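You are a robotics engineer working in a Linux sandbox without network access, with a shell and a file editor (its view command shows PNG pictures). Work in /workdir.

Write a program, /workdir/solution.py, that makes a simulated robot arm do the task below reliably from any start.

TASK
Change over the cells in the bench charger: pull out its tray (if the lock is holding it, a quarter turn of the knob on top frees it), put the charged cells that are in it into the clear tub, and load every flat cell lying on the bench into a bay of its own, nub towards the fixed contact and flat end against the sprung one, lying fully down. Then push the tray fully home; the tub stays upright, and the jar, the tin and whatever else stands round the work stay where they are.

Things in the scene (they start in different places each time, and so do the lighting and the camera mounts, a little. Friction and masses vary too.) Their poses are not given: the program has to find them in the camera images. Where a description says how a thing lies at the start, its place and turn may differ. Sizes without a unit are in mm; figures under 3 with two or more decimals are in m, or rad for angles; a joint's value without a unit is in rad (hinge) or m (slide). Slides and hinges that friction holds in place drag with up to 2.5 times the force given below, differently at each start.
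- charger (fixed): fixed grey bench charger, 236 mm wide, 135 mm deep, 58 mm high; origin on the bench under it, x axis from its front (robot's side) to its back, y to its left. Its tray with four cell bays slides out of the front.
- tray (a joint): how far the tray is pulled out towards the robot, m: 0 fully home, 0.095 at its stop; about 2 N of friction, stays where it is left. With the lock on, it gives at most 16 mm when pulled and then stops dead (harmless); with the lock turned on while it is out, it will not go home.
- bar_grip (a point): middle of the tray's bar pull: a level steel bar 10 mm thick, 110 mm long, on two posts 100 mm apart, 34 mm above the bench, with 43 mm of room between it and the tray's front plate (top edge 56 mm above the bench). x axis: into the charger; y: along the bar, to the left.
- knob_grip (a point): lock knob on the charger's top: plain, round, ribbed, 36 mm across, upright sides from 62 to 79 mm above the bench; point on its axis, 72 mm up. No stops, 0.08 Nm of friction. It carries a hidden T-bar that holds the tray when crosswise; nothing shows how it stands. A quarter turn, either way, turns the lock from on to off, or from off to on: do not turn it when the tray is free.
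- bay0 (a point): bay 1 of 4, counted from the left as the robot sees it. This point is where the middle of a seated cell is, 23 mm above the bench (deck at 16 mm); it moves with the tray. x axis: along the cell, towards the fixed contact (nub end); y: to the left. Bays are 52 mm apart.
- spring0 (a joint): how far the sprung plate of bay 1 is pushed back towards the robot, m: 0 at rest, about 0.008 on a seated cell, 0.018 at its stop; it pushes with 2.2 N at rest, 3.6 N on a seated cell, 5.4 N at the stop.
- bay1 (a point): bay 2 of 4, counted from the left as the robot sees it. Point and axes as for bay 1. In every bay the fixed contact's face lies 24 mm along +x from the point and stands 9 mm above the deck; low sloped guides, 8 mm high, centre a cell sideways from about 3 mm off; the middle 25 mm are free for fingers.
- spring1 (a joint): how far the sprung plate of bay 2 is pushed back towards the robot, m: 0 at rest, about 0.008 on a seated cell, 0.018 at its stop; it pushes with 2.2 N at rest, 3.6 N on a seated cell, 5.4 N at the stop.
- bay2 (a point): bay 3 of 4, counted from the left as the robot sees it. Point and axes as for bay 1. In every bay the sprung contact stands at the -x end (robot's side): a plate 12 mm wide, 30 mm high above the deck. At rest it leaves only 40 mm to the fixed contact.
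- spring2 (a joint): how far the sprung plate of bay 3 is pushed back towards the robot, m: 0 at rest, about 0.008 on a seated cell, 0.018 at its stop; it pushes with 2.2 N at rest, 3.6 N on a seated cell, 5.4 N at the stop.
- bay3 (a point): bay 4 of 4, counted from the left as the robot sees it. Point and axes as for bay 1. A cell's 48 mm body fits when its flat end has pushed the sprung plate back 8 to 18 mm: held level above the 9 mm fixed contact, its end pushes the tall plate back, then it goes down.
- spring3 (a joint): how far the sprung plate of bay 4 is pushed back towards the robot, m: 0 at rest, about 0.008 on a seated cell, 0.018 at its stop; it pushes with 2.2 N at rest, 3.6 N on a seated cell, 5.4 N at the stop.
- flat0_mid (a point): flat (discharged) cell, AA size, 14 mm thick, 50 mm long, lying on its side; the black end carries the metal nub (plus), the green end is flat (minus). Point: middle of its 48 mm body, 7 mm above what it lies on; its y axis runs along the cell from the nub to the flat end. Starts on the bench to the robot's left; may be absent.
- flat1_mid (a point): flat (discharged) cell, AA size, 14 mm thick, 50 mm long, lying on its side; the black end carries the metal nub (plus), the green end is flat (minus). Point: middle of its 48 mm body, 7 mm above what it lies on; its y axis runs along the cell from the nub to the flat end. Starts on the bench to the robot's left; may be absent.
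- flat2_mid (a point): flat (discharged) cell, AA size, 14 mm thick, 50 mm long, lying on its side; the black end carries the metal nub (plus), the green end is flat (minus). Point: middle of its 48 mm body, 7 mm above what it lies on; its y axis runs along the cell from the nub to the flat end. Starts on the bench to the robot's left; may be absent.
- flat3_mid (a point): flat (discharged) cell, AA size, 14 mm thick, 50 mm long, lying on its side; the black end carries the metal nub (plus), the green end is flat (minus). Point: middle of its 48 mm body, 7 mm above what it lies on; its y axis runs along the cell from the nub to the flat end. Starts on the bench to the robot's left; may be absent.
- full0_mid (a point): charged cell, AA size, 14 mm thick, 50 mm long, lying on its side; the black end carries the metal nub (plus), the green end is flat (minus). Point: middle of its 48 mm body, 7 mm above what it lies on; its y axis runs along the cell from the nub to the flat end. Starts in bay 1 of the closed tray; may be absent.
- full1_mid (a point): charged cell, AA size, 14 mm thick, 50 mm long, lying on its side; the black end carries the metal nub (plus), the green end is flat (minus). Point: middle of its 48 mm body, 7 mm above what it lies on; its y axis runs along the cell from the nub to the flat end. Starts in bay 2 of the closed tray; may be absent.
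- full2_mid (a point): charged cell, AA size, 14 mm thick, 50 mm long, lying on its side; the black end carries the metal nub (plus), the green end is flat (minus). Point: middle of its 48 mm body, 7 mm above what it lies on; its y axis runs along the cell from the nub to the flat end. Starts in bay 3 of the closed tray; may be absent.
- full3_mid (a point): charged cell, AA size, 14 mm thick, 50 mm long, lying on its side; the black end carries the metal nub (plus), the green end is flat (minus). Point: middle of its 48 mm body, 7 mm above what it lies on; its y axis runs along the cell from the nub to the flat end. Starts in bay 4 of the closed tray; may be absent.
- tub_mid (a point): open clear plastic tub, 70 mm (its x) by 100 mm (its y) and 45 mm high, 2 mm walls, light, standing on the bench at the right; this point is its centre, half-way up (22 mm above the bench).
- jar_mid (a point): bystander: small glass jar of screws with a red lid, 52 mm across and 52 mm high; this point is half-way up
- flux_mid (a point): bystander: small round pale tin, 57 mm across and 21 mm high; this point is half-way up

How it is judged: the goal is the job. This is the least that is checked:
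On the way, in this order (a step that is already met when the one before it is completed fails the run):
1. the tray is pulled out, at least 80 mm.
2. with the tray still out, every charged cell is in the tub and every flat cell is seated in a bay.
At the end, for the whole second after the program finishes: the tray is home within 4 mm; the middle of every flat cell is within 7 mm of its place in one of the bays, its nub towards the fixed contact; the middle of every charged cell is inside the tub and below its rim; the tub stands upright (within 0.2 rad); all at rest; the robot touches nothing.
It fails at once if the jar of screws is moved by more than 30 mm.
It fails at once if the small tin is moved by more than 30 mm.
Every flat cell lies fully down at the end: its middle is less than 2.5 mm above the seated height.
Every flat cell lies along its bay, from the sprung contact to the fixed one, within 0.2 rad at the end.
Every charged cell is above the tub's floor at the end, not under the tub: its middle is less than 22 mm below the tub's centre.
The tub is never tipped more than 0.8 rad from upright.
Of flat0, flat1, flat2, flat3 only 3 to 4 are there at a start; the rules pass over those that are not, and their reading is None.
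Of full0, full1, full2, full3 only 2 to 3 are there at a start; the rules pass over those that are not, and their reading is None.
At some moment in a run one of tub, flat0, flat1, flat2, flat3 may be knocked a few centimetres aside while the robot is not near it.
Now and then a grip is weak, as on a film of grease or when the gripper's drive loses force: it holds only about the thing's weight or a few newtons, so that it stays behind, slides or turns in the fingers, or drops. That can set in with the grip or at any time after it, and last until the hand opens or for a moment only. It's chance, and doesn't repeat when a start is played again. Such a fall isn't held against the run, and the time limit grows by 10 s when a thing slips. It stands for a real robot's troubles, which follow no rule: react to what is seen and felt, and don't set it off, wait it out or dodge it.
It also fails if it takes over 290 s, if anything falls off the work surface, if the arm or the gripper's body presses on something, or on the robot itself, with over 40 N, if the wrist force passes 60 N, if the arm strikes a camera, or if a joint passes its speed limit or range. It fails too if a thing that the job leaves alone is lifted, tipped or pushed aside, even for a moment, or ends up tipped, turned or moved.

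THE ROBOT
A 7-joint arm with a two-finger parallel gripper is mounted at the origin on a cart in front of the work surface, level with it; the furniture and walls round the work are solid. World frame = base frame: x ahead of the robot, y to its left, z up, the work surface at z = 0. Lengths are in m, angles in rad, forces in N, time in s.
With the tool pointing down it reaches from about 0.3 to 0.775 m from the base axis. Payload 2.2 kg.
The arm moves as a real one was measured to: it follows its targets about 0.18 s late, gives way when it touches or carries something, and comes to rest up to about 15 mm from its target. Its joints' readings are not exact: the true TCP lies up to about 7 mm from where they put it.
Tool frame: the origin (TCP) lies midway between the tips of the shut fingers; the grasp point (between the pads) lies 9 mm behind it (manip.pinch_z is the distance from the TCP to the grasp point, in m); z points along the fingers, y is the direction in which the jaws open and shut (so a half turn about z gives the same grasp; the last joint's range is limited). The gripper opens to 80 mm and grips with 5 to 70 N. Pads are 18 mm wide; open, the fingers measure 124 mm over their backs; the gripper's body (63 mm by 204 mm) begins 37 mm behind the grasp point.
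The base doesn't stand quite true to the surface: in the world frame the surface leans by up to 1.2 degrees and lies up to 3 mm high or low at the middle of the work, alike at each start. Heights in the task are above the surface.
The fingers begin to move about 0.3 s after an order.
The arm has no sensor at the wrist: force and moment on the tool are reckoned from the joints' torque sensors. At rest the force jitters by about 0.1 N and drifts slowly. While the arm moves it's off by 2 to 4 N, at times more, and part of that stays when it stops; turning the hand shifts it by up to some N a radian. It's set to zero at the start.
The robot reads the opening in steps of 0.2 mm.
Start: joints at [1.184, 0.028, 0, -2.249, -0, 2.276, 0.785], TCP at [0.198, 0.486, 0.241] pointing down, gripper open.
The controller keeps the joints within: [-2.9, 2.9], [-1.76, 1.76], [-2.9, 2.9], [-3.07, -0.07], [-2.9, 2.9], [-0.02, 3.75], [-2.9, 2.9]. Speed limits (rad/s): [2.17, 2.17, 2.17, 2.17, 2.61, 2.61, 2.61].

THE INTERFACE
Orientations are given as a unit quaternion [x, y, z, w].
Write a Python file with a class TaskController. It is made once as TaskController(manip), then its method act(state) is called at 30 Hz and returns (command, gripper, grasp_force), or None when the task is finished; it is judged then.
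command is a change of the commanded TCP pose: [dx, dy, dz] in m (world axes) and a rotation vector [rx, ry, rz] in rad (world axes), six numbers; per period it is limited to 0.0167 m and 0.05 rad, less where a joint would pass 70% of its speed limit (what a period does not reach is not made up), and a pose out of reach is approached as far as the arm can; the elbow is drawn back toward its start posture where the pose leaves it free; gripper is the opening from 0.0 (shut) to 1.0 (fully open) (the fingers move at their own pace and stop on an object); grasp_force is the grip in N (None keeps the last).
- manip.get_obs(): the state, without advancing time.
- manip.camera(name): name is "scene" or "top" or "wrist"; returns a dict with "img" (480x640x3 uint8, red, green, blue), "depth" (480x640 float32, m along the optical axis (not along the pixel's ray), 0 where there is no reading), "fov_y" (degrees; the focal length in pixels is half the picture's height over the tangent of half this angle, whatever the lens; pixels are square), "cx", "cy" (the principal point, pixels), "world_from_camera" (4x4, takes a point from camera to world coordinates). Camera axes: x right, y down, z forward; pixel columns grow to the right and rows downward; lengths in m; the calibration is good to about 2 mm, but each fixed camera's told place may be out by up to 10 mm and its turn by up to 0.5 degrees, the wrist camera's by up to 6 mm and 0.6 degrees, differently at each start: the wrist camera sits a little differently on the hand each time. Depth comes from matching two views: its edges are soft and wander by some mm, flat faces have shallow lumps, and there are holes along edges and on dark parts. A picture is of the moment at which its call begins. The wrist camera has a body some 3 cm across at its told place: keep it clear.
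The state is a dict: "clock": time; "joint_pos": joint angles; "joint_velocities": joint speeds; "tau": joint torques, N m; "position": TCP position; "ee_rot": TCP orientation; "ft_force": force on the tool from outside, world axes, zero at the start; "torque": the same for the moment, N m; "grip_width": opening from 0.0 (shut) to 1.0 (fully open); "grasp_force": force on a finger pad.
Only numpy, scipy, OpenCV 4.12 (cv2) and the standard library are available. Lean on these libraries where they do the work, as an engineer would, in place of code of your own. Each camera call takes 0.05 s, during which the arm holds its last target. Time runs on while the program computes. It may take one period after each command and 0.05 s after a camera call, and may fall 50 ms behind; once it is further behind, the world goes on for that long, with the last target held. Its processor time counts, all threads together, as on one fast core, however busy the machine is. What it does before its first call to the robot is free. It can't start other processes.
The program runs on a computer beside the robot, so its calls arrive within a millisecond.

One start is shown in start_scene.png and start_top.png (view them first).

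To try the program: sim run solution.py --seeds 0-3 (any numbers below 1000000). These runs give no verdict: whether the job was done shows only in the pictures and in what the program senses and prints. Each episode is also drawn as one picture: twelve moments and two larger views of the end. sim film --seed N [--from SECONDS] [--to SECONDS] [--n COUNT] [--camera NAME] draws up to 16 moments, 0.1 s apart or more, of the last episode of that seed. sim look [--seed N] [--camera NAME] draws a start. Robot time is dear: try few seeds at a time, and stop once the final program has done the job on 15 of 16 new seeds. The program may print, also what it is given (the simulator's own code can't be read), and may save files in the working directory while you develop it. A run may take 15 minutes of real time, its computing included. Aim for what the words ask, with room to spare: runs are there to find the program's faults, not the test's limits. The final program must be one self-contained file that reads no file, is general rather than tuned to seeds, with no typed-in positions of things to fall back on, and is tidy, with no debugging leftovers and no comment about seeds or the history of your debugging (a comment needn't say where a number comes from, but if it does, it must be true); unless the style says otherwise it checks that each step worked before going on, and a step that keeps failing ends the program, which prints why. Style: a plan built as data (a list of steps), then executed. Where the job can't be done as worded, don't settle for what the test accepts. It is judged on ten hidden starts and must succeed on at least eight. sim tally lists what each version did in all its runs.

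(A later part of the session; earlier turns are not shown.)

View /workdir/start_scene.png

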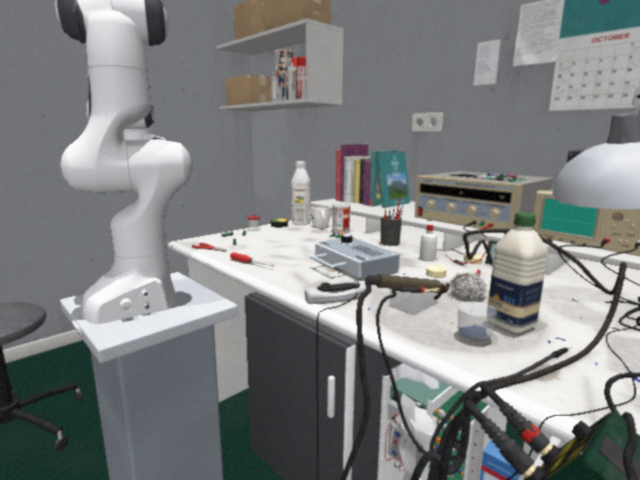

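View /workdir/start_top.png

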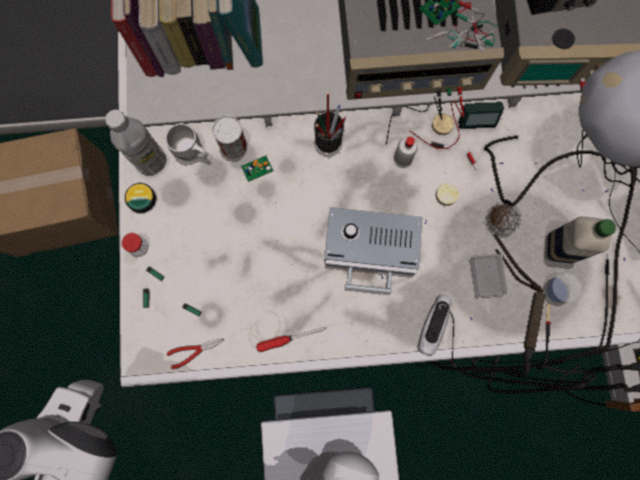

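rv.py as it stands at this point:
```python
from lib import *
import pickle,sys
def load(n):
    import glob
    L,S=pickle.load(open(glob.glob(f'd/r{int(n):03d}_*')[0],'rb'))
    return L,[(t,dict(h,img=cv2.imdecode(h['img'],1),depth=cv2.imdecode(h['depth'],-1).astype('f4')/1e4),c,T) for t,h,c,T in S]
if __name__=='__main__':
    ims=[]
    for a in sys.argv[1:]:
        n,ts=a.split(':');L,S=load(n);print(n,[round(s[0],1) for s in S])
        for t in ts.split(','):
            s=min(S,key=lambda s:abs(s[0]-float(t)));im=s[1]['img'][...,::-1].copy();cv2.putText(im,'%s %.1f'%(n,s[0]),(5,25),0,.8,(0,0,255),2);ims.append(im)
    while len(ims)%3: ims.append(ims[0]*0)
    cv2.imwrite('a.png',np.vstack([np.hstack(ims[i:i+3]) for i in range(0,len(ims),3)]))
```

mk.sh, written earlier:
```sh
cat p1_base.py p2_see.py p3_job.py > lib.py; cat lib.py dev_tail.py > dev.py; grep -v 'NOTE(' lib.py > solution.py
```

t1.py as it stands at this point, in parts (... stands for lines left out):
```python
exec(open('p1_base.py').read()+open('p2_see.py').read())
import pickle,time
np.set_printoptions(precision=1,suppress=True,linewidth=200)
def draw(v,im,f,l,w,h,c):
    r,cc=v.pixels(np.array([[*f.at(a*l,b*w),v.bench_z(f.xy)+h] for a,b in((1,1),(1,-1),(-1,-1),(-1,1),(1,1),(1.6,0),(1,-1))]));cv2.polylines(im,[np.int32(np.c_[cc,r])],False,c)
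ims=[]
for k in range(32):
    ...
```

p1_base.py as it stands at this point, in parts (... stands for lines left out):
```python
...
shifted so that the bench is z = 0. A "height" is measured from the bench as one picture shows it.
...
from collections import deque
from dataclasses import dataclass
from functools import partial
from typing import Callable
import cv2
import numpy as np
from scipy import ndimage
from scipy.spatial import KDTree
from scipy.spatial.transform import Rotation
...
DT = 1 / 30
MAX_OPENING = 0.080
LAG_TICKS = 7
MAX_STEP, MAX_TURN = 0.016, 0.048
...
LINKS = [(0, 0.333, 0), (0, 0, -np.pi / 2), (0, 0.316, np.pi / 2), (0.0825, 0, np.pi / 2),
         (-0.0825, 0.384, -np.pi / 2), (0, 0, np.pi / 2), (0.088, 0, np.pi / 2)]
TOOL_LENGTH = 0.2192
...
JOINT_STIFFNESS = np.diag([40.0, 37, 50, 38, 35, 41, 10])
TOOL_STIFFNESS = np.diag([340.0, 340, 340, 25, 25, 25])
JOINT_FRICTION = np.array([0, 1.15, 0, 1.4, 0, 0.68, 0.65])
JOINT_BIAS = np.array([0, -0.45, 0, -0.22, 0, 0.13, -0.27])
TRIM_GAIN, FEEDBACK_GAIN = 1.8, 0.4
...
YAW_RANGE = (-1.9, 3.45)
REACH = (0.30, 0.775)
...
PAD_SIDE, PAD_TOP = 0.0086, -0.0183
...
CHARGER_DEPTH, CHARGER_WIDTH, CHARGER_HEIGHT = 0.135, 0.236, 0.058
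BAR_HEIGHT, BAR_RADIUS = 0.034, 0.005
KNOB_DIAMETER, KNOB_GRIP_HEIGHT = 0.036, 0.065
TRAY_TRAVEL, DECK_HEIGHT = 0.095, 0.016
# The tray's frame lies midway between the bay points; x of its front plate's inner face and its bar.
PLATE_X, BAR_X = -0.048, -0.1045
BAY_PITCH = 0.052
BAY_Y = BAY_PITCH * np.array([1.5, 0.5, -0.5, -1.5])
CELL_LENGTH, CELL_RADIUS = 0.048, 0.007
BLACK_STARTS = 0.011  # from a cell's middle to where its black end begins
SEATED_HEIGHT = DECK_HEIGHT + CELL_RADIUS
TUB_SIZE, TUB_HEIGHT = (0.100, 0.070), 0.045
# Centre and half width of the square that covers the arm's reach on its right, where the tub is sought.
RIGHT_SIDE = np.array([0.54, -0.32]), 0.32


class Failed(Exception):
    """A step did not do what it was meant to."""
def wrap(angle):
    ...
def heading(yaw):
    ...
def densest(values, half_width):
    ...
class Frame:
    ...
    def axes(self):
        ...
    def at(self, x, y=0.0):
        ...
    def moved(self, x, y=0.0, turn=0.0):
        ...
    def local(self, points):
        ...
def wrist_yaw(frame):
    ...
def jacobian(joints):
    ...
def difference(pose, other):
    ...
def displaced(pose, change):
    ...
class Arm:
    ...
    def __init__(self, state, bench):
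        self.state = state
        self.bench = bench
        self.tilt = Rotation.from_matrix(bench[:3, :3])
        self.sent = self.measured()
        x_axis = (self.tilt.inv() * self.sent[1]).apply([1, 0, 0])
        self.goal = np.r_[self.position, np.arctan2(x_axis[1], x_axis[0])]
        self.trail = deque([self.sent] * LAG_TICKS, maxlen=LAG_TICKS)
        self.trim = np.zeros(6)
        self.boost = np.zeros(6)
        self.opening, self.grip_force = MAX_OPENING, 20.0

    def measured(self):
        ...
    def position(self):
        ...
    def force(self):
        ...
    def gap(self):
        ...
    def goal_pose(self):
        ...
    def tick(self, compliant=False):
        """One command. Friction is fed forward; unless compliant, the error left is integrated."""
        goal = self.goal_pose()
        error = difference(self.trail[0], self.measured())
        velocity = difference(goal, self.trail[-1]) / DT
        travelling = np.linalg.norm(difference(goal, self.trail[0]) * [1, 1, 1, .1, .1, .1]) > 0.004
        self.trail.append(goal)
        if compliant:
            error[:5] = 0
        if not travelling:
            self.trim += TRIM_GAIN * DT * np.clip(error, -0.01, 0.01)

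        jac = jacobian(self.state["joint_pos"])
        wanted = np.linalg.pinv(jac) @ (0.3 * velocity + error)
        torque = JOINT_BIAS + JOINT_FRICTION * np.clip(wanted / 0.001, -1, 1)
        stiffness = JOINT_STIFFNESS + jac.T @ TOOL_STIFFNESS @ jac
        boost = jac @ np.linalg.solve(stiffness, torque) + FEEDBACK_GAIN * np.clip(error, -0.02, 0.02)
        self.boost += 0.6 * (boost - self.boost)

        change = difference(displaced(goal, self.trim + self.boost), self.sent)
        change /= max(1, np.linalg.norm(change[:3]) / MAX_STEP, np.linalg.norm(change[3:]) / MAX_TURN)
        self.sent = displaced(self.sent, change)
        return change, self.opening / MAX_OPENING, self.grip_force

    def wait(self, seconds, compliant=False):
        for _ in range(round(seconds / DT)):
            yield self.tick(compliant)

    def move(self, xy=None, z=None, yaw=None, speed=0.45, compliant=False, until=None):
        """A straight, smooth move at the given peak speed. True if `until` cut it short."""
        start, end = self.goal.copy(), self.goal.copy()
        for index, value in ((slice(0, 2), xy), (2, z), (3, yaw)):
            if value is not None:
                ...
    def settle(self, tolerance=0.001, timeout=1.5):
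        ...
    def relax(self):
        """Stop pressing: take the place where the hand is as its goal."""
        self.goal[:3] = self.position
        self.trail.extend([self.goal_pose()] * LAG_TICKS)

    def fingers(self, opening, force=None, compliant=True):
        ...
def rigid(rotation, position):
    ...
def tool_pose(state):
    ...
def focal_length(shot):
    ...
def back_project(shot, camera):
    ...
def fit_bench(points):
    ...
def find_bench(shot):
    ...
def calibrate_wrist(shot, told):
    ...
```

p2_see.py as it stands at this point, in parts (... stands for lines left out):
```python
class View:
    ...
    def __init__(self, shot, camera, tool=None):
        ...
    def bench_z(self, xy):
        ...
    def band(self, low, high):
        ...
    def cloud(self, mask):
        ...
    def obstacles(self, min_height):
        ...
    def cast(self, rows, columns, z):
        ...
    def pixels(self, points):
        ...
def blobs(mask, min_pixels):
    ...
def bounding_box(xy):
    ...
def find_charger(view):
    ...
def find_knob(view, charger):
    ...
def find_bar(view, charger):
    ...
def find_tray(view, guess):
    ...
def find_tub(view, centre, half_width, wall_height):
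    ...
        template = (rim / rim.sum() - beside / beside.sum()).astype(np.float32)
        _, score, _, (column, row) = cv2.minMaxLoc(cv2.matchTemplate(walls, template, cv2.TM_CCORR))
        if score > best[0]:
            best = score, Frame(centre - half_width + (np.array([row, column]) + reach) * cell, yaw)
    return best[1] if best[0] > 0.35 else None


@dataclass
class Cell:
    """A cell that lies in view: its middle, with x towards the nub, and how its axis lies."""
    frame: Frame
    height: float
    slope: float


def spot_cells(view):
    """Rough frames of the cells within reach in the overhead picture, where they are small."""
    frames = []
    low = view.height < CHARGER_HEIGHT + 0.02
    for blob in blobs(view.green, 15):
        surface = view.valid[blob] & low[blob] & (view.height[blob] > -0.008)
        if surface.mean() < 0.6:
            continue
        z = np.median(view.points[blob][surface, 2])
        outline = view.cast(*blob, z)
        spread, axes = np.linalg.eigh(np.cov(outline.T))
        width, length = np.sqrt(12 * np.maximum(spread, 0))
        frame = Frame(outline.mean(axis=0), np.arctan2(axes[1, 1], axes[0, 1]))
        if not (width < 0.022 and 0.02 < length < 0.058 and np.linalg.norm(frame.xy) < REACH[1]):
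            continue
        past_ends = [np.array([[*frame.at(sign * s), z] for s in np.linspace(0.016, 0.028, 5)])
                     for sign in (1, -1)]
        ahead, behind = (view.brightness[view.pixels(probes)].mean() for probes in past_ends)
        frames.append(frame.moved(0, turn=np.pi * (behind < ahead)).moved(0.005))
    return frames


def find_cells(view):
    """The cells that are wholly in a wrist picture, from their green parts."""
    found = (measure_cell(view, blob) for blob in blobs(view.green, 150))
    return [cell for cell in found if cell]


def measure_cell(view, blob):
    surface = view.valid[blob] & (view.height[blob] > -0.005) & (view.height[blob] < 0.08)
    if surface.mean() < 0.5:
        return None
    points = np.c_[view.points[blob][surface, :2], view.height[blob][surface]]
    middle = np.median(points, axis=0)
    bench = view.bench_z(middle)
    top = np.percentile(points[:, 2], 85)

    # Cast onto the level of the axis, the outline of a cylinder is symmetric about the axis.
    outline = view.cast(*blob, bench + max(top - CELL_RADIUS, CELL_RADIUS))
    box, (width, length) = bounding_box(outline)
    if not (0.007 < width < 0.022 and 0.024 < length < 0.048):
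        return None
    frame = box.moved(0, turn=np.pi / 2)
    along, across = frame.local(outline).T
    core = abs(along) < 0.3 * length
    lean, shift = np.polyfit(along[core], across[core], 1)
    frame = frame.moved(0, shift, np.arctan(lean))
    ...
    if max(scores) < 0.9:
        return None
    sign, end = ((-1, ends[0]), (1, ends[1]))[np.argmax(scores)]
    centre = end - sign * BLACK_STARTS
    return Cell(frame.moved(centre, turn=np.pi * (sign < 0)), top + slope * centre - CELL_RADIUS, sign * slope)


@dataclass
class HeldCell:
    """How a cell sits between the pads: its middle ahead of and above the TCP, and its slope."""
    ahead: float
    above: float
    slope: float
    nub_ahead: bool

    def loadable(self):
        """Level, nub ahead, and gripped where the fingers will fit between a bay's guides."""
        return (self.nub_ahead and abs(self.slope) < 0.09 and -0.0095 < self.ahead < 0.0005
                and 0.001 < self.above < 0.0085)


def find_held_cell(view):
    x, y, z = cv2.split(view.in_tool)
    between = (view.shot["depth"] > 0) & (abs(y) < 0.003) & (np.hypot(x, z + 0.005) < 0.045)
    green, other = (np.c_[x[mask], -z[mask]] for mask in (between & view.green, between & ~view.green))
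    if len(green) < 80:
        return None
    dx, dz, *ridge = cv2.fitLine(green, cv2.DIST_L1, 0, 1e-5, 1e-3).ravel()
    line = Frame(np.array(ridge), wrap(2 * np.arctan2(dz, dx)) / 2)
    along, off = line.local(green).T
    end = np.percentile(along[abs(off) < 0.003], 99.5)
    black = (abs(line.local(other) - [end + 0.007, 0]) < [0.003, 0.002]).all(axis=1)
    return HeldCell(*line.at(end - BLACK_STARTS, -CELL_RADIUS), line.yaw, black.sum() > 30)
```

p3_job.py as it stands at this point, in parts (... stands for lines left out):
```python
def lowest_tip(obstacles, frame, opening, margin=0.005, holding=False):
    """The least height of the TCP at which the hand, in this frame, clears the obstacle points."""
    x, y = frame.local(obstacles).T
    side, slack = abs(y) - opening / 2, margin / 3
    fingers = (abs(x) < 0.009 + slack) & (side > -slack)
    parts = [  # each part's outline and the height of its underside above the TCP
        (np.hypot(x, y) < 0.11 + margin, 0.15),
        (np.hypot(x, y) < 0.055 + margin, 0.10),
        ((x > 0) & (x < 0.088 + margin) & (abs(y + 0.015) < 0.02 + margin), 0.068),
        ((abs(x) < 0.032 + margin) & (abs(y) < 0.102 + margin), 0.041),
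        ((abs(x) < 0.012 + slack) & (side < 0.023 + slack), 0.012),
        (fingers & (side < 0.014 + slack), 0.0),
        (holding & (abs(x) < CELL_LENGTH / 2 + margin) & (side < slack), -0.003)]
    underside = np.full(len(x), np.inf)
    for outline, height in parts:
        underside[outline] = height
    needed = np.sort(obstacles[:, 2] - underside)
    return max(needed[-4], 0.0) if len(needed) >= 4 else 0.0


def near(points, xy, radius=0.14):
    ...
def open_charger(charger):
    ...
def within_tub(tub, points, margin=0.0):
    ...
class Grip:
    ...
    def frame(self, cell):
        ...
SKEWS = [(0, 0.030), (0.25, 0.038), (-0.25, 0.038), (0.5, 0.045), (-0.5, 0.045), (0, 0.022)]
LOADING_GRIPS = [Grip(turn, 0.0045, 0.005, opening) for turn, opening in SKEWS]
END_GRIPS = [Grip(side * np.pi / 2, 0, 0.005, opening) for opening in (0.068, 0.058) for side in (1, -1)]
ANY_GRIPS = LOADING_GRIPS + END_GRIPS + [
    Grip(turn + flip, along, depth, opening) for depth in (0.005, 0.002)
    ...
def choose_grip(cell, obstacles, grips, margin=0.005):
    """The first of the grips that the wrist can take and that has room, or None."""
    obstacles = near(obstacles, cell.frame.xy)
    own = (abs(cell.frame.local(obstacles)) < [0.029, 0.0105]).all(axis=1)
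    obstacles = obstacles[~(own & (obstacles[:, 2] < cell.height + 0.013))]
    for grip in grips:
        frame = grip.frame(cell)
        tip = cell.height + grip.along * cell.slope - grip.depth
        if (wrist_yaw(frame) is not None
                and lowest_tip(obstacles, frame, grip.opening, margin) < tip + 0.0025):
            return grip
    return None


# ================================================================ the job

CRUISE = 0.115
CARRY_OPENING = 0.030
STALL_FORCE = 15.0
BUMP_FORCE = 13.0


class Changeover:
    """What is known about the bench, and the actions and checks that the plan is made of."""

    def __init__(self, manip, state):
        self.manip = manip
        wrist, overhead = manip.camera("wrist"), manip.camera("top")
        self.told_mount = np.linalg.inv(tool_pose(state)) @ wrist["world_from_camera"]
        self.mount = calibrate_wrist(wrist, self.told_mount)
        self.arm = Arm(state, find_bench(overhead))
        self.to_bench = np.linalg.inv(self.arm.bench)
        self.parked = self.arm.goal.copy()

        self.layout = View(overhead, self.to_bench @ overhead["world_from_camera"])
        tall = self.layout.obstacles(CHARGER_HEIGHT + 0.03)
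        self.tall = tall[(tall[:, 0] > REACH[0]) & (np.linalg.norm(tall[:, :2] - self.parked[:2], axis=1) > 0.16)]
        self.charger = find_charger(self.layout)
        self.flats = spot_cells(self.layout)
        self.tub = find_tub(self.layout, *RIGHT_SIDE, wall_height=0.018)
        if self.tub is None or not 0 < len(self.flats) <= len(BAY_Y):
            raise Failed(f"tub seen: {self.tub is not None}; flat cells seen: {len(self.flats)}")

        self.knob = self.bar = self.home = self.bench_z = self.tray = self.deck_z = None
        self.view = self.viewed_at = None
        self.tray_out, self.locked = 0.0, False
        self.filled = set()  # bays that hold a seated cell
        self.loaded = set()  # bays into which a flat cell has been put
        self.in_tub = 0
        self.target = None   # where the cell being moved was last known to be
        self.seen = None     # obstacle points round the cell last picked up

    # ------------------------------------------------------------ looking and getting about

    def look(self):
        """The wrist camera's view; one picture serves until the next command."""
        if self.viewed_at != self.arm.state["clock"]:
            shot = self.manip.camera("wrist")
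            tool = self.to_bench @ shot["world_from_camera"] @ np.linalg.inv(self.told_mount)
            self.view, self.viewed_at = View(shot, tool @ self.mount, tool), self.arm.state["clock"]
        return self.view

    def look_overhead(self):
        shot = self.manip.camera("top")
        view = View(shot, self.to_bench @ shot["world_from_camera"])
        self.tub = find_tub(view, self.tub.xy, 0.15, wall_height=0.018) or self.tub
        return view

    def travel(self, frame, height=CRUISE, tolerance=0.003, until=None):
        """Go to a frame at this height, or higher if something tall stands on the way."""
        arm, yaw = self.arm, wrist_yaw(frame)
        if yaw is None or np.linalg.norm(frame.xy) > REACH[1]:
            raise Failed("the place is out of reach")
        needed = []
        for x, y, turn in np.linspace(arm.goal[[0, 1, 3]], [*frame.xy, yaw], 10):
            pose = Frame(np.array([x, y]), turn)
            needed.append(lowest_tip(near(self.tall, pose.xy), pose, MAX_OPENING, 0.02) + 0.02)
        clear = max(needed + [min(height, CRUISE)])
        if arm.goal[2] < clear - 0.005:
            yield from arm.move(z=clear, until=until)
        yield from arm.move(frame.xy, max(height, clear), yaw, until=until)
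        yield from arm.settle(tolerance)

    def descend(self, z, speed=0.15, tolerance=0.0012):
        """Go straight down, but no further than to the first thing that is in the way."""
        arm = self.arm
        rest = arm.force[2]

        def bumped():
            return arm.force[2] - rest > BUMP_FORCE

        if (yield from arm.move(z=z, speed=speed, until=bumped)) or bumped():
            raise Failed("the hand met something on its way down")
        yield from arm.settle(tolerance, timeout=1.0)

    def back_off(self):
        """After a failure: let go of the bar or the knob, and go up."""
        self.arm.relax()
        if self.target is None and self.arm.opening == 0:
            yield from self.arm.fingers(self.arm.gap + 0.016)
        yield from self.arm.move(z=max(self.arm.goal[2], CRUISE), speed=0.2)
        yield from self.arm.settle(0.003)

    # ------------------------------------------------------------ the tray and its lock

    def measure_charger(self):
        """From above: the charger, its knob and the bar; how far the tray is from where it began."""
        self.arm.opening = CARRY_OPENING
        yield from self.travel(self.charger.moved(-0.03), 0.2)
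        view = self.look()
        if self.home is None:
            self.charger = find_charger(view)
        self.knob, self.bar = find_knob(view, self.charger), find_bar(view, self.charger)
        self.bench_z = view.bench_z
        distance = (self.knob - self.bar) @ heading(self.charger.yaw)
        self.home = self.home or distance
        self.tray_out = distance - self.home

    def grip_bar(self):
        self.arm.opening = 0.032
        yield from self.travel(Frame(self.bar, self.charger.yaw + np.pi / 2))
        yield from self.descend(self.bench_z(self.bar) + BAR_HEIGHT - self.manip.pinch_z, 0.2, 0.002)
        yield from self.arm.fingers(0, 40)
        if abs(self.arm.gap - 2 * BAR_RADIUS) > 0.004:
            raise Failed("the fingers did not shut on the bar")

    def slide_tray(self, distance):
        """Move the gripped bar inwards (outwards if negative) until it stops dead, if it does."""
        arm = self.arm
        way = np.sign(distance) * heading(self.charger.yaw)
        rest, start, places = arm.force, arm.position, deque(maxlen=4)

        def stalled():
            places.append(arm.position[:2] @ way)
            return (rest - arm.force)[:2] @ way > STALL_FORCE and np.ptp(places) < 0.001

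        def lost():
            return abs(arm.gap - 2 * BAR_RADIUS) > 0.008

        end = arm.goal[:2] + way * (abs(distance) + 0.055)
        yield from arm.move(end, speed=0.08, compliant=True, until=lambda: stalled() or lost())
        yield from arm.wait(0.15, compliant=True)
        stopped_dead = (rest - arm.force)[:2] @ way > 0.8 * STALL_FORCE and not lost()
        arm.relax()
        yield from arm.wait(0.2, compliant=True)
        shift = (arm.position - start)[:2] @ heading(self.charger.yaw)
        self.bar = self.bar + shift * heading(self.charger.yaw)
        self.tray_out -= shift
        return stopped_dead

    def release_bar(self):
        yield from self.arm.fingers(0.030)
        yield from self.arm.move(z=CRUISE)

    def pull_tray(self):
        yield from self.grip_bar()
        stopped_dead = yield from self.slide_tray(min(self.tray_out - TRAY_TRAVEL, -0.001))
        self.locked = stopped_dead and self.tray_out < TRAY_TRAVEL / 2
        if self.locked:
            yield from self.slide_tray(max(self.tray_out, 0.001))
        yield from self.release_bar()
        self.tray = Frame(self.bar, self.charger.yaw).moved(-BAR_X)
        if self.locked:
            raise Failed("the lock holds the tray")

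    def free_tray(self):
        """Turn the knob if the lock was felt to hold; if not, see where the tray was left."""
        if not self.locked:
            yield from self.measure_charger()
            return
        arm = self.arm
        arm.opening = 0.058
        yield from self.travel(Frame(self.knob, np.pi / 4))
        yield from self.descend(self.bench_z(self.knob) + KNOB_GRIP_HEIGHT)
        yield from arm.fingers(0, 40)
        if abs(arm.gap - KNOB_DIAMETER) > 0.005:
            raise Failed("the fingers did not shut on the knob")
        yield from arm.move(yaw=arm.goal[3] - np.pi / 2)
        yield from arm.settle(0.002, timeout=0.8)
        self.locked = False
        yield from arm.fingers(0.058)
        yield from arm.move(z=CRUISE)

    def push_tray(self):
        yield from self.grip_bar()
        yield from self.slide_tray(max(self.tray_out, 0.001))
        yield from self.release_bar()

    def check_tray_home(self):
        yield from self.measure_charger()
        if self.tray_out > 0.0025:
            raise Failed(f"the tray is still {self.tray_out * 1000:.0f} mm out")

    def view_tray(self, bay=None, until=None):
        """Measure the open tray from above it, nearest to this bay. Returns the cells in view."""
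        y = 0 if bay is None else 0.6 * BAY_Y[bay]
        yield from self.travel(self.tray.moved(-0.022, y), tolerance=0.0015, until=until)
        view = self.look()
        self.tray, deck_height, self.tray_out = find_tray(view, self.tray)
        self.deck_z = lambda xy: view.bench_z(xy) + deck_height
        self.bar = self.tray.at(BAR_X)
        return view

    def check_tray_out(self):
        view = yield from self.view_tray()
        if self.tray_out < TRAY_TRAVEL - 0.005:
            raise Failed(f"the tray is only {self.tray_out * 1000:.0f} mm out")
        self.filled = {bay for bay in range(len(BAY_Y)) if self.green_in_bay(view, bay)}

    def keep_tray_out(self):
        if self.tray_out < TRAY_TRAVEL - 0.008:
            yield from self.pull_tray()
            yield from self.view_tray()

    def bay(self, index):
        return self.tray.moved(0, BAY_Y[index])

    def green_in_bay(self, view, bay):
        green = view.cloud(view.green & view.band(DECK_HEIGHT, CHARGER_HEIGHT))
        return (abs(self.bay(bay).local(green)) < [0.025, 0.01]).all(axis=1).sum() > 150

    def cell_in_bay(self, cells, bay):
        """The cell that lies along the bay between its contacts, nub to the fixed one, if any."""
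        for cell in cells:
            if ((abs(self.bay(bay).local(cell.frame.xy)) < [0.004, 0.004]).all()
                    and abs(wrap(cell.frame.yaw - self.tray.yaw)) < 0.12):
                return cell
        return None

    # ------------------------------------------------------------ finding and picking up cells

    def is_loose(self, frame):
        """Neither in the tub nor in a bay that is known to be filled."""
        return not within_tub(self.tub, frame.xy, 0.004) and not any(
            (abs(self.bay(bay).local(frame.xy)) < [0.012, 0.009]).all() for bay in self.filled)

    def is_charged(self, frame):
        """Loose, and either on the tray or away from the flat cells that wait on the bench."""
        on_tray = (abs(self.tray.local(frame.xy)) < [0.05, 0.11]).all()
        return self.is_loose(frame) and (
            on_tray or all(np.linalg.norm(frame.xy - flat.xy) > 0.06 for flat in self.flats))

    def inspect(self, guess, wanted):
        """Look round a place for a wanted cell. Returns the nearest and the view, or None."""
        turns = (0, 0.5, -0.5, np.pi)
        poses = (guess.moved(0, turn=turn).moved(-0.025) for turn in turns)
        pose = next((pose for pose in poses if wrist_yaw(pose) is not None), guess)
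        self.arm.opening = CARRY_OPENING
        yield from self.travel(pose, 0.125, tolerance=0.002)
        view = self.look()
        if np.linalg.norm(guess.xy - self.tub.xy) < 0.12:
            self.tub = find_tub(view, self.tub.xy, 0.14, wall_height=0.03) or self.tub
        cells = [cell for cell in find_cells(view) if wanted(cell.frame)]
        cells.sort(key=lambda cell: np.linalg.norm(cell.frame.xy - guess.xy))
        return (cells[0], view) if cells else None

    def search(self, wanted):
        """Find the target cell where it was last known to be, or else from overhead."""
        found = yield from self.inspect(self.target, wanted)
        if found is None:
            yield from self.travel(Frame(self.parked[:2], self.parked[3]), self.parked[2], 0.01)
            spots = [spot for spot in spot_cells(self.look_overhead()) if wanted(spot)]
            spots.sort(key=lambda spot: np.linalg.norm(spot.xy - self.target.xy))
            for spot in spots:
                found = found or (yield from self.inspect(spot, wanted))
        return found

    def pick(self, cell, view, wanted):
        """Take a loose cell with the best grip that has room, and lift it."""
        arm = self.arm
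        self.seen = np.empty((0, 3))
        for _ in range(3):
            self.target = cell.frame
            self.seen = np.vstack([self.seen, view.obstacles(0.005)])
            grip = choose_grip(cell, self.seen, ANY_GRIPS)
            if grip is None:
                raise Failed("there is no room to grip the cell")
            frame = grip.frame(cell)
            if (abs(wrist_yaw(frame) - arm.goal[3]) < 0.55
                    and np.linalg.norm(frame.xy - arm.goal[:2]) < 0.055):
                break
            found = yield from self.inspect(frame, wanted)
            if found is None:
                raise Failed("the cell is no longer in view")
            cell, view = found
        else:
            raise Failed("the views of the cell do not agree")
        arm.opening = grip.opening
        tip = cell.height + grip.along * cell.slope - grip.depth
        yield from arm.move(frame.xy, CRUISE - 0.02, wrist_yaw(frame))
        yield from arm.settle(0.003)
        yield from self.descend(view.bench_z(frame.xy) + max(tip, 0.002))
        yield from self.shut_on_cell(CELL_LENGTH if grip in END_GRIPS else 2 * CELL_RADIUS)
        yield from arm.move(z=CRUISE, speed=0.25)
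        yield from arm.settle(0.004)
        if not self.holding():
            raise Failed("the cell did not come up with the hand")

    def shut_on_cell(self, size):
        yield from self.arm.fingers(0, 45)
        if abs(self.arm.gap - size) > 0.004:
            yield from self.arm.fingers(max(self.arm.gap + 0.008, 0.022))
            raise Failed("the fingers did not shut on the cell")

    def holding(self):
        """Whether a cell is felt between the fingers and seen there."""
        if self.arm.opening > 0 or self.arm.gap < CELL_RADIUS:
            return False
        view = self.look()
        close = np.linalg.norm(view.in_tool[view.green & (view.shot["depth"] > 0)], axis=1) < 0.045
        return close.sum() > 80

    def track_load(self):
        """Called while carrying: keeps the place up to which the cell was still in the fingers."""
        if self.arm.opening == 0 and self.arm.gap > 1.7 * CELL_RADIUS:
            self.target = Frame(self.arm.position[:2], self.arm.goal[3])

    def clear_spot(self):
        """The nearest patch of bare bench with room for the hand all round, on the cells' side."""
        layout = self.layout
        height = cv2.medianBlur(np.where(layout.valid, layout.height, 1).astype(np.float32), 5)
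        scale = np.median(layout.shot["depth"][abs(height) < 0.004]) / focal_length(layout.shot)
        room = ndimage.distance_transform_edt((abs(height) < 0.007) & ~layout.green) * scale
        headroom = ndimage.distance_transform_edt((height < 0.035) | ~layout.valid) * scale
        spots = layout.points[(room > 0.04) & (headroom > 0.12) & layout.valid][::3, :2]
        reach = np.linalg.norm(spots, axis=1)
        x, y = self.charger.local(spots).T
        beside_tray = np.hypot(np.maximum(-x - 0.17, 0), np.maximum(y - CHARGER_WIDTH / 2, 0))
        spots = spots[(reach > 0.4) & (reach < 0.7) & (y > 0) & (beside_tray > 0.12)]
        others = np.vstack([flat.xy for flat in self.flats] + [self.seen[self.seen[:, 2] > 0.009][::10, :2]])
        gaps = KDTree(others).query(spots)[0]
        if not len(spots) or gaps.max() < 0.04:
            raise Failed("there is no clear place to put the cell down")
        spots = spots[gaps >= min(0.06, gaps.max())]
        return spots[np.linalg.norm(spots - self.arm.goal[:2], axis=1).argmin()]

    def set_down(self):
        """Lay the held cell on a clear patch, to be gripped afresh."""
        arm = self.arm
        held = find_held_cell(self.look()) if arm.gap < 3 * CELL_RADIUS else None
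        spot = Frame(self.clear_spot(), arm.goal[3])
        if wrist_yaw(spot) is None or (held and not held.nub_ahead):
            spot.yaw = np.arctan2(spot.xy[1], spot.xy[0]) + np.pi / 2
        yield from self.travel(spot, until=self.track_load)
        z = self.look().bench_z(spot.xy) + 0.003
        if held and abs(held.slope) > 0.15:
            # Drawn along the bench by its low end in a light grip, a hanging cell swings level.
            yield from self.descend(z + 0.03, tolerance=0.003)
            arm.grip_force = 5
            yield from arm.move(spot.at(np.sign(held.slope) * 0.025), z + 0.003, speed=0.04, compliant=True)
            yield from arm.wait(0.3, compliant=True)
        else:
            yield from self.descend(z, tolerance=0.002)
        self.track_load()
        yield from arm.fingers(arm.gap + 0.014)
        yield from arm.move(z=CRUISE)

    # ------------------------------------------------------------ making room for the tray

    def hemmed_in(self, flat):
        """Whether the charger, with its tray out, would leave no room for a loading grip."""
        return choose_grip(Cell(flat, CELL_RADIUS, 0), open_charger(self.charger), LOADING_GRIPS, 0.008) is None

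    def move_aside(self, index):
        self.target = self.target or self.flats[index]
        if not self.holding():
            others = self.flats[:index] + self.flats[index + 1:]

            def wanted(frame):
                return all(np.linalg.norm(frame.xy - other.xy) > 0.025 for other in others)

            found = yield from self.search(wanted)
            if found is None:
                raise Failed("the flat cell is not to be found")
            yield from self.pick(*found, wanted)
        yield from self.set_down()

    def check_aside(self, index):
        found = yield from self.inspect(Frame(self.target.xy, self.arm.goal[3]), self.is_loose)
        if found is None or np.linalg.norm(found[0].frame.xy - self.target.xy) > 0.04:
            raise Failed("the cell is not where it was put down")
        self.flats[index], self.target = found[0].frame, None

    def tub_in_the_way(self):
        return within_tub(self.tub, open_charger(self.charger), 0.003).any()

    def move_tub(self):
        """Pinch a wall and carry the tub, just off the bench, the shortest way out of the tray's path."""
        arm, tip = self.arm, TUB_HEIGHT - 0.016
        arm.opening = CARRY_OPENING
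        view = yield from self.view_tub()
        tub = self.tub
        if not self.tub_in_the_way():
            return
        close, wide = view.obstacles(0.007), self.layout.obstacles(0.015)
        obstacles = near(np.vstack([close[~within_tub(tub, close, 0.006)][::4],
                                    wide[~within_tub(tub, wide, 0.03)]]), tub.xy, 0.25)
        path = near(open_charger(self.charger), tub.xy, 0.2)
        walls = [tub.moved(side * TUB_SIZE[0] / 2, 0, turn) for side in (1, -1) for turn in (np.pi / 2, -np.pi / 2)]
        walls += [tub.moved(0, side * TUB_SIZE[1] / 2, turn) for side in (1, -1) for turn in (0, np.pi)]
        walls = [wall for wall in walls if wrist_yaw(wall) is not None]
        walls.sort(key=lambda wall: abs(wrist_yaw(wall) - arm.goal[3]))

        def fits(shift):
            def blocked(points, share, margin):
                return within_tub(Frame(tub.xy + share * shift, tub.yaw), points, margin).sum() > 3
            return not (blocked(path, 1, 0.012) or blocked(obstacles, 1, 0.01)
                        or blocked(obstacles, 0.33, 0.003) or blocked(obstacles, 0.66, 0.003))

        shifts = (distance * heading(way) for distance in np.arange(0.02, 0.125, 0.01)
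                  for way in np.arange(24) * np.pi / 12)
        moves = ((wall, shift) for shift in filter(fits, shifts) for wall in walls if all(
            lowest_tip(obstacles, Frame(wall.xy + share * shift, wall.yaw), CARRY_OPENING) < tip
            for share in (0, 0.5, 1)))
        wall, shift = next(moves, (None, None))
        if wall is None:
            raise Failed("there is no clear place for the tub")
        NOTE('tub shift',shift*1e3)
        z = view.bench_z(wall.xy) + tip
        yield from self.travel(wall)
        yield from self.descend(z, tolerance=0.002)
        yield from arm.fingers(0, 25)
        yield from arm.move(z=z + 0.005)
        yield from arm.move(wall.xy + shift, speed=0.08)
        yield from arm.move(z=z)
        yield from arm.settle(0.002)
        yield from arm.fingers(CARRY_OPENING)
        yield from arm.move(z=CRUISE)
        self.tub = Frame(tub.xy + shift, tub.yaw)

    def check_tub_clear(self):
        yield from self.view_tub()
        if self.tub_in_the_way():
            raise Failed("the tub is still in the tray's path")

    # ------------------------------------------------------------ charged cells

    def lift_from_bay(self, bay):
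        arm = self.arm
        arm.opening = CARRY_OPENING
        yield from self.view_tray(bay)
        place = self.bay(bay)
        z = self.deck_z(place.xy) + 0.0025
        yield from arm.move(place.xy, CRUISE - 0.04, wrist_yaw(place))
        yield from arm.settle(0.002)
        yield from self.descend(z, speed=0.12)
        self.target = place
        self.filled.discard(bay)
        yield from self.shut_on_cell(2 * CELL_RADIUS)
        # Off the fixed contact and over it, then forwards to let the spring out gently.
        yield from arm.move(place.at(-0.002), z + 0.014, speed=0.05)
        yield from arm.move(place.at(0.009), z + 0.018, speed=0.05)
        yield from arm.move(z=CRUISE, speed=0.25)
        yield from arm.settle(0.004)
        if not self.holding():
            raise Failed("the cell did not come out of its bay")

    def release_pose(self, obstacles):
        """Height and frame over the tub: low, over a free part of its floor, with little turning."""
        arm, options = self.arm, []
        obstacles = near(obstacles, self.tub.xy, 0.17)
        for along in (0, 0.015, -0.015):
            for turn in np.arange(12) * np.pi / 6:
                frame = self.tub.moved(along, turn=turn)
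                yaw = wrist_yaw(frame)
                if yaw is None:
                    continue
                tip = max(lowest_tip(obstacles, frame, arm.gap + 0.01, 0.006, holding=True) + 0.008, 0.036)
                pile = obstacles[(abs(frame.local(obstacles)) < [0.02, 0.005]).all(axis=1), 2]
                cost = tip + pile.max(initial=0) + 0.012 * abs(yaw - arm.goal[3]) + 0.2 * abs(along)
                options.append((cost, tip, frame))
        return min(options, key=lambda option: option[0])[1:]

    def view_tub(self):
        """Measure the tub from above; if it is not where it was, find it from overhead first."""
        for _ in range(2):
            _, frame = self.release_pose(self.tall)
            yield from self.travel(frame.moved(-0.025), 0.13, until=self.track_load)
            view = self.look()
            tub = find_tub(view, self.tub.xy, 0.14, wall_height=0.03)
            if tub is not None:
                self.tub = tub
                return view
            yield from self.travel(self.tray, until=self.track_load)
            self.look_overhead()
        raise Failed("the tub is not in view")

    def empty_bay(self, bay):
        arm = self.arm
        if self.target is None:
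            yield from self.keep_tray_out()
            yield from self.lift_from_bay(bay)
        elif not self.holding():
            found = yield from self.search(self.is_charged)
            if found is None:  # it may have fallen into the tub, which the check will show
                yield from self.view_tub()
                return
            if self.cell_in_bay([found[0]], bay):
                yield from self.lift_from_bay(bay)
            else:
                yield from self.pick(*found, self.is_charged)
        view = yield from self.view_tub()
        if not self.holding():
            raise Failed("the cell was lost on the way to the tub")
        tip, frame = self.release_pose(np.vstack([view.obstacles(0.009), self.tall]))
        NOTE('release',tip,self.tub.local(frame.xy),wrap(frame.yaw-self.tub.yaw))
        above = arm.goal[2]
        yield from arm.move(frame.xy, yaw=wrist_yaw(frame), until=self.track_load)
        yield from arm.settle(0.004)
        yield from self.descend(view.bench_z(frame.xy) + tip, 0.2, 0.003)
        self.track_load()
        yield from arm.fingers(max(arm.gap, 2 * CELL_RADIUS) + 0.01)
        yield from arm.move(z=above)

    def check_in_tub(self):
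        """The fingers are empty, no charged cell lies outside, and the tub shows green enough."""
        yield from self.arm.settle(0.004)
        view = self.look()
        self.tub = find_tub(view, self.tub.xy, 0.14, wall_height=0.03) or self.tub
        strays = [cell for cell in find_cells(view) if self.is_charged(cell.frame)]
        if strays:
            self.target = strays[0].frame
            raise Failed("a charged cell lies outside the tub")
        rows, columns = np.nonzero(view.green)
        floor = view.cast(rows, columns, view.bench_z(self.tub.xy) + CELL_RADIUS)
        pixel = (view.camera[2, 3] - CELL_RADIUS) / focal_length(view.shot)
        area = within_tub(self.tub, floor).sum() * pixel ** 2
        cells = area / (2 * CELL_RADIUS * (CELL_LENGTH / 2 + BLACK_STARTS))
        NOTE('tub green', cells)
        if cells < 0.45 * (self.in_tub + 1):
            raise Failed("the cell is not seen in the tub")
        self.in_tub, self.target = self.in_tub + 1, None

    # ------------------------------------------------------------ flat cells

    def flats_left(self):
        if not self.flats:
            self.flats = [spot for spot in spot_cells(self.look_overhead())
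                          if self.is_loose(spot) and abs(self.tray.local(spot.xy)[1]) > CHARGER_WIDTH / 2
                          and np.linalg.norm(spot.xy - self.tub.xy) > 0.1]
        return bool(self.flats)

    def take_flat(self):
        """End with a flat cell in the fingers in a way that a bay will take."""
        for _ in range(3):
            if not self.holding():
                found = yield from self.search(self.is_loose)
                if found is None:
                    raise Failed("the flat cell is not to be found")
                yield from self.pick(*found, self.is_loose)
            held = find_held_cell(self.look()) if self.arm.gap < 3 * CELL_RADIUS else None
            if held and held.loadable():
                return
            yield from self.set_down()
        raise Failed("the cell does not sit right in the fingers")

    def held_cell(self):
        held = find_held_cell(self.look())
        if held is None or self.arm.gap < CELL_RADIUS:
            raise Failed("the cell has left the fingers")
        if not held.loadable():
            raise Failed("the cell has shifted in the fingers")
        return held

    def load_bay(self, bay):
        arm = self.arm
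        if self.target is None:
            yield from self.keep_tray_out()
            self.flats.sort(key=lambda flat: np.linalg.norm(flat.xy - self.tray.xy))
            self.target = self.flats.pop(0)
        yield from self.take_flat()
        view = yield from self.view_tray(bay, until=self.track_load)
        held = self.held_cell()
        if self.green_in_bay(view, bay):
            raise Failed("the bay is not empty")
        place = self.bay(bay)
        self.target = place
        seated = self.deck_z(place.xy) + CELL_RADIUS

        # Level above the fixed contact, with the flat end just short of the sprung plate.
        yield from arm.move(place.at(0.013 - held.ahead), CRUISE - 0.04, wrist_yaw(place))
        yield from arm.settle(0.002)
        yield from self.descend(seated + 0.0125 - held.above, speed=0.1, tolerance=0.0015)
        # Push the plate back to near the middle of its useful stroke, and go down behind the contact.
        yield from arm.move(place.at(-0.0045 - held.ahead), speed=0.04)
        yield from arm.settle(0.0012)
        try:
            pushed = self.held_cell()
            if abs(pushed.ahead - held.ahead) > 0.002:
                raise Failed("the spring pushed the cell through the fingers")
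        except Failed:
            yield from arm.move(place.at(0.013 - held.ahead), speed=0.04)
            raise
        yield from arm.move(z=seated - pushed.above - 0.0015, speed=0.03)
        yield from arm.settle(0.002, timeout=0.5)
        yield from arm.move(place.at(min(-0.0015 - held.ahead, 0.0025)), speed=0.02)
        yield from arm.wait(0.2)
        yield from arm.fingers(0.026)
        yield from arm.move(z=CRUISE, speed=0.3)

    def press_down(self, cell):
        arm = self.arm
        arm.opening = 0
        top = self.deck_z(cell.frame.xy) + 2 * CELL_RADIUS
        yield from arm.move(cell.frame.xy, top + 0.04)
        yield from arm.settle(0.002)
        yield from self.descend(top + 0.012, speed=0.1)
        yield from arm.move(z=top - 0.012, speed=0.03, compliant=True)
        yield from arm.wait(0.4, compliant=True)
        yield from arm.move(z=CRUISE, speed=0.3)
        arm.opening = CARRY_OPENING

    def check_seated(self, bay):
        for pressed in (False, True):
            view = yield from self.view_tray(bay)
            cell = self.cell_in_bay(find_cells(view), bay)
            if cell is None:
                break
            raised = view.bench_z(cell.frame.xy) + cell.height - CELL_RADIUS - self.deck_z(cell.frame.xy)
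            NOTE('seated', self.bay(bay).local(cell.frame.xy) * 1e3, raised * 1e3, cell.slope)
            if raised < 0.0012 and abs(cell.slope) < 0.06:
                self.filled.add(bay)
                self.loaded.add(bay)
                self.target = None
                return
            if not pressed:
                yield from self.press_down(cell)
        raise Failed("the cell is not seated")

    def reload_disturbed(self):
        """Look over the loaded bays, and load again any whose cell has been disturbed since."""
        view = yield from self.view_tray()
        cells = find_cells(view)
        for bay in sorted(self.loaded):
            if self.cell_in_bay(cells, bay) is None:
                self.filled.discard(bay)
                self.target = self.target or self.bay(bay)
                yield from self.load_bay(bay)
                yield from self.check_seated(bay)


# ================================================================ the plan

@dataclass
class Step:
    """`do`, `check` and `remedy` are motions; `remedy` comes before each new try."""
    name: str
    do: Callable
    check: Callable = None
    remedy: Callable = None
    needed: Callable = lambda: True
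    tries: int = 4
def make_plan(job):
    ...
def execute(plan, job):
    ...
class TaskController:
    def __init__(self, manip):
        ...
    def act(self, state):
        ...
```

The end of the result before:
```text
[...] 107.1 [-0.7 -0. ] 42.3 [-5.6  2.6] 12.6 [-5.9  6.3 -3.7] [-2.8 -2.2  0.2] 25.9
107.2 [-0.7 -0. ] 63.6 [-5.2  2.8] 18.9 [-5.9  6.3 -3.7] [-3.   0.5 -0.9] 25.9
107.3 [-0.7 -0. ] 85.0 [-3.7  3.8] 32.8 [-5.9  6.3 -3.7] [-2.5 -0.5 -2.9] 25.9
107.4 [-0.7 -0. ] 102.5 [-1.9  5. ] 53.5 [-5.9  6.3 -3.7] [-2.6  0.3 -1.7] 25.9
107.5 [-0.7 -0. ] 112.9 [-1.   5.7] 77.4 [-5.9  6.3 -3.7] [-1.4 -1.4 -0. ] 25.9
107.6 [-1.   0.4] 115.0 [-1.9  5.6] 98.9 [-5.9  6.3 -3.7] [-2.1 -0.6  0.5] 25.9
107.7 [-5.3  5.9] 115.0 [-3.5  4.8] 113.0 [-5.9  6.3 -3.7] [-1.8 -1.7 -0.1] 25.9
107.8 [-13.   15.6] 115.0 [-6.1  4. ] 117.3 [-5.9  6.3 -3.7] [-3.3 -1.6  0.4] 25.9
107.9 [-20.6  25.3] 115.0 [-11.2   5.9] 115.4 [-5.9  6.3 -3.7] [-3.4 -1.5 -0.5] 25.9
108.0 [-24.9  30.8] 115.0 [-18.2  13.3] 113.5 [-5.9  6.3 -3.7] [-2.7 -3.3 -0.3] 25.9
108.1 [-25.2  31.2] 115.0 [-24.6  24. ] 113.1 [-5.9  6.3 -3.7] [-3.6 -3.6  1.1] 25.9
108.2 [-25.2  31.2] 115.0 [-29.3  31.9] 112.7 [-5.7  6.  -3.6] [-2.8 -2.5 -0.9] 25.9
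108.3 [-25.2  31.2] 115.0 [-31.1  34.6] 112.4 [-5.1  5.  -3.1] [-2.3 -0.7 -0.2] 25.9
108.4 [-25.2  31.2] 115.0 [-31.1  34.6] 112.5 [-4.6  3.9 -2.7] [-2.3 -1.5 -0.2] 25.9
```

```bash
cd /workdir; python3 - <<'E'
def rep(a,b,n=1):
    global s
    assert s.count(a)>=1,a
    s=s.replace(a,b)
s=open('p1_base.py').read()
rep("        self.boost = np.zeros(6)\n","        self.boost = np.zeros(6)\n        self.push = np.zeros(3)  # a force that the hand is expected to have to exert\n")
rep("        stiffness = JOINT_STIFFNESS","        torque += jac[:3].T @ self.tilt.apply(self.push)\n        stiffness = JOINT_STIFFNESS")
rep('''    def wait(self, seconds, compliant=False):
        for _ in range(round(seconds / DT)):
            yield self.tick(compliant)
''','''    def wait(self, seconds, compliant=False, until=None):
        for _ in range(round(seconds / DT)):
            yield self.tick(compliant)
            if until and until():
                return
''')
rep('''        self.goal[:3] = self.position
''','''        self.goal[:3] = self.position
        self.push = np.zeros(3)
''')
rep("CELL_LENGTH, CELL_RADIUS =","SPRING_FORCE = 4.3  # of a sprung plate that is pushed back far enough for a cell to go in\nCELL_LENGTH, CELL_RADIUS =")
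rep("SEATED_HEIGHT = DECK_HEIGHT + CELL_RADIUS\n","")
open('p1_base.py','w').write(s)

s=open('p2_see.py').read()
rep('''    found = (measure_cell(view, blob) for blob in blobs(view.green, 150))
    return [cell for cell in found if cell]
''','''    cells = []
    for blob in blobs(view.green, 150):
        whole = measure_cell(view, blob)
        cells += [whole] if whole else [measure_cell(view, part) for part in split_at_ridges(view, blob)]
    return [cell for cell in cells if cell]


def split_at_ridges(view, blob):
    """Cells that touch make one green patch: share its pixels out among the ridges in it."""
    rows, columns = blob
    height = np.zeros(view.valid.shape, np.float32)
    height[blob] = np.where(view.valid[blob], view.height[blob], 0)
    height = cv2.medianBlur(height, 5)
    crest = (height > CELL_RADIUS) & (height > cv2.dilate(height, np.ones((15, 15), np.uint8)) - 0.0013)
    ridges = [np.column_stack(ridge) for ridge in blobs(crest, 60)]
    if not 1 < len(ridges) < 5:
        return []
    owner = np.argmin([KDTree(ridge).query(np.c_[rows, columns])[0] for ridge in ridges], axis=0)
    return [(rows[owner == i], columns[owner == i]) for i in np.unique(owner)]
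''')
open('p2_see.py','w').write(s)

s=open('p3_job.py').read()
rep('''        ((abs(x) < 0.012 + slack) & (side < 0.023 + slack), 0.012),
        (fingers & (side < 0.014 + slack), 0.0),''','''        ((abs(x) < 0.011 + slack) & (side < 0.027 + slack), 0.023),
        ((abs(x) < 0.010 + slack) & (side < 0.021 + slack), 0.016),
        (fingers & (side < 0.0135 + slack), 0.0),''')
a=s.index("@dataclass\nclass Grip");b=s.index("# ================================================================ the job")
s=s[:a]+'''@dataclass
class Grip:
    """A way to take a cell: the hand's turn from the cell's axis, the opening to come down with,
    and the TCP's place towards the nub, to the side of the axis and below it."""
    turn: float
    opening: float
    along: float = 0.0
    across: float = 0.0
    depth: float = 0.005

    def frame(self, cell):
        return cell.frame.moved(self.along, self.across, self.turn)

    def tip(self, cell):
        return cell.height + self.along * cell.slope - self.depth

    def size(self):
        """What the fingers will measure when they have shut."""
        return CELL_LENGTH if abs(np.cos(self.turn)) < 0.5 else 2 * CELL_RADIUS


# Turns and openings; shutting the fingers squares a cell that is taken askew.
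SKEWS = [(0, 0.030), (0.25, 0.036), (-0.25, 0.036), (0.5, 0.043), (-0.5, 0.043), (0, 0.021)]
LOADING_GRIPS = [Grip(turn, opening, along=0.0045) for turn, opening in SKEWS]
END_GRIPS = [Grip(side * np.pi / 2, opening, across=across) for across in (0, 0.005, -0.005)
             for opening in (0.068, 0.056) for side in (1, -1)]
AWKWARD_GRIPS = [Grip(turn + flip, opening, along, across, depth)
                 for depth, across in ((0.005, 0), (0.005, 0.003), (0.005, -0.003), (0.002, 0))
                 for along in (0, 0.006, -0.006, 0.012, -0.012, 0.017, -0.017, 0.022, -0.022)
                 for turn, opening in SKEWS for flip in (0, np.pi) if not across or opening > 0.025]
ANY_GRIPS = LOADING_GRIPS + END_GRIPS + AWKWARD_GRIPS


def choose_grip(cell, obstacles, grips, margins=(0.005, 0.0)):
    """The first of the grips that the wrist can take and that has room, with a margin if possible."""
    obstacles = near(obstacles, cell.frame.xy)
    own = (abs(cell.frame.local(obstacles)) < [0.028, 0.0095]).all(axis=1)
    own &= obstacles[:, 2] < cell.height + 0.013
    obstacles = obstacles[~own & (obstacles[:, 2] > cell.height - 0.004)]
    for margin in margins:
        for grip in grips:
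            frame = grip.frame(cell)
            if (wrist_yaw(frame) is not None
                    and lowest_tip(obstacles, frame, grip.opening, margin) < grip.tip(cell) + 0.0025):
                return grip
    return None


'''+s[b:]
rep("LOADING_GRIPS, 0.008)","LOADING_GRIPS, [0.008])")
rep("        tip = cell.height + grip.along * cell.slope - grip.depth\n        yield from arm.move","        yield from arm.move")
rep("max(tip, 0.002))","max(grip.tip(cell), 0.002))")
rep("CELL_LENGTH if grip in END_GRIPS else 2 * CELL_RADIUS","grip.size()")
a=s.index("        # Push the plate back");b=s.index("        yield from arm.fingers(0.026)")
s=s[:a]+'''        # Push the plate back and go down behind the contact without lingering, for until then
        # only the grip keeps the spring from shooting the cell into the charger.
        def cell_x():
            return place.local(arm.position)[0] + held.ahead

        arm.push = -SPRING_FORCE * np.r_[heading(place.yaw), 0]
        yield from arm.move(place.at(-0.0045 - held.ahead), speed=0.06)
        yield from arm.wait(1.5, until=lambda: cell_x() < -0.003)
        try:
            held = self.held_cell()
            NOTE('cell_x',cell_x()*1e3)
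            if cell_x() > -0.0015:
                raise Failed("the sprung plate is not pushed back far enough")
        except Failed:
            arm.push = np.zeros(3)
            yield from arm.move(start, speed=0.05)
            yield from arm.wait(0.3)
            raise
        yield from arm.move(z=seated - held.above - 0.002, speed=0.06)
        yield from arm.wait(0.5)
        arm.push = np.zeros(3)
'''+s[b:]
rep("        yield from arm.move(place.at(0.013 - held.ahead), CRUISE","        start = place.at(0.013 - held.ahead)\n        yield from arm.move(start, CRUISE")
rep("    tries: int = 4","    tries: int = 5")
open('p3_job.py','w').write(s)
E
sh mk.sh; cat > t3.py <<'E'
from rv import *
import time
np.set_printoptions(precision=1,suppress=True,linewidth=200)
L,S=load(8);v=View(*min(S,key=lambda s:abs(s[0]-78.4))[1:]);cs=find_cells(v)
for c in cs: t=time.time();print(c,choose_grip(c,v.obstacles(.005),ANY_GRIPS),time.time()-t)
# touching cells in tubs
for n in (0,2,3,7,9,11):
    L,S=load(n)
    for s in S:
        if s[3] is not None and s[2][1,3]<-.2:
            v=View(*s[1:]);bl=[b for b in blobs(v.green,150)];w=sum(measure_cell(v,b) is not None for b in bl);print((n,round(s[0]),w,len(find_cells(v))),end=' ')
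print()
L,S=load(9);s=min(S,key=lambda s:abs(s[0]-66.8));v=View(*s[1:]);g=Frame(s[3][:2,3],np.arctan2(s[3][1,0],s[3][0,0])).moved(.022,.047);tr,_,_=find_tray(v,g);ob=v.obstacles(.005)
rng=np.random.default_rng(0);P=tr.local(ob);n=ok=0;T=[];bad=[]
while n<80:
    f=tr.moved(rng.uniform(-.042,.02),rng.uniform(-.09,.07),rng.uniform(-3.14,3.14))
    if ((abs(f.local(ob))<[.024,.0065]).all(1)&(ob[:,2]>.022)).sum()>5: continue
    n+=1;t=time.time();g=choose_grip(Cell(f,.023,0),ob,ANY_GRIPS);T.append(time.time()-t);ok+=g is not None
    if g is None: bad.append(np.r_[tr.local(f.xy)*1e3,np.degrees(wrap(2*(f.yaw-tr.yaw))/2)])
print(ok,n,max(T),np.array(bad))
E
python3 t3.py
```

```text
Cell(frame=Frame(xy=array([ 0.5, -0.1]), yaw=np.float64(0.5201868448022566)), height=np.float64(0.022909749886913557), slope=np.float64(-0.009343213394354743)) None 1.949019432067871
Cell(frame=Frame(xy=array([ 0.5, -0.3]), yaw=np.float64(6.173655327430917)), height=np.float64(0.008661271049612212), slope=np.float64(-0.008343159410966819)) None 1.7740747928619385
Cell(frame=Frame(xy=array([ 0.5, -0.3]), yaw=np.float64(0.2101933643734794)), height=np.float64(0.00891694029770105), slope=np.float64(0.016299412499485272)) None 2.053880453109741
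(0, 33, 0, 0) (0, 37, 1, 1) (0, 47, 1, 1) (0, 50, 0, 2) (2, 22, 0, 0) (2, 26, 1, 1) (2, 35, 1, 1) (2, 39, 2, 2) (2, 55, 0, 0) (3, 84, 0, 0) (3, 88, 1, 1) (3, 99, 1, 1) (3, 103, 2, 2) (3, 115, 2, 2) (3, 119, 3, 3) (7, 36, 0, 0) (7, 40, 1, 1) (7, 49, 1, 1) (7, 53, 0, 2) (7, 63, 0, 2) (7, 67, 1, 3) (9, 23, 0, 0) (9, 25, 0, 0) (9, 37, 0, 0) (9, 42, 1, 1) (9, 52, 1, 1) (9, 57, 2, 2) (11, 4, 0, 0) (11, 12, 0, 0) (11, 32, 0, 0) (11, 34, 0, 0) (11, 40, 1, 1) (11, 44, 1, 1) (11, 49, 0, 0) (11, 51, 0, 0) (11, 55, 1, 1) (11, 64, 1, 1) (11, 68, 2, 2) 
55 80 5.0909812450408936 [[  2.7  -5.9 -68.3]
 [-30.7  64.1 -71.7]
 [-34.1  26.2 -79.1]
 [-27.6  29.8  51.7]
 [-29.7  11.8 -76.1]
 [ -4.1  16.3  57.7]
 [-36.7   3.1  84.9]
 [  4.5 -63.8  68.1]
 [-30.5 -51.3  83.5]
 [-32.7 -76.   85.3]
 [-34.3   8.6 -82.3]
 [-34.3  45.7 -87. ]
 [  6.  -58.5 -73.5]
 [-26.4  41.8  51.9]
 [  1.8 -17.8 -71.5]
 [-31.3  41.8  65.1]
 [  0.9  68.2  72.6]
 [-34.9 -13.1  78.8]
 [  5.1 -66.5 -46.7]
 [-24.2  38.7  67.6]
 [-32.7 -53.   83.3]
 [-31.8 -66.7  84.7]
 [ -4.8  67.6  74.2]
 [  5.3  63.8 -55.8]
 [-30.9 -36.5 -71.4]]
```

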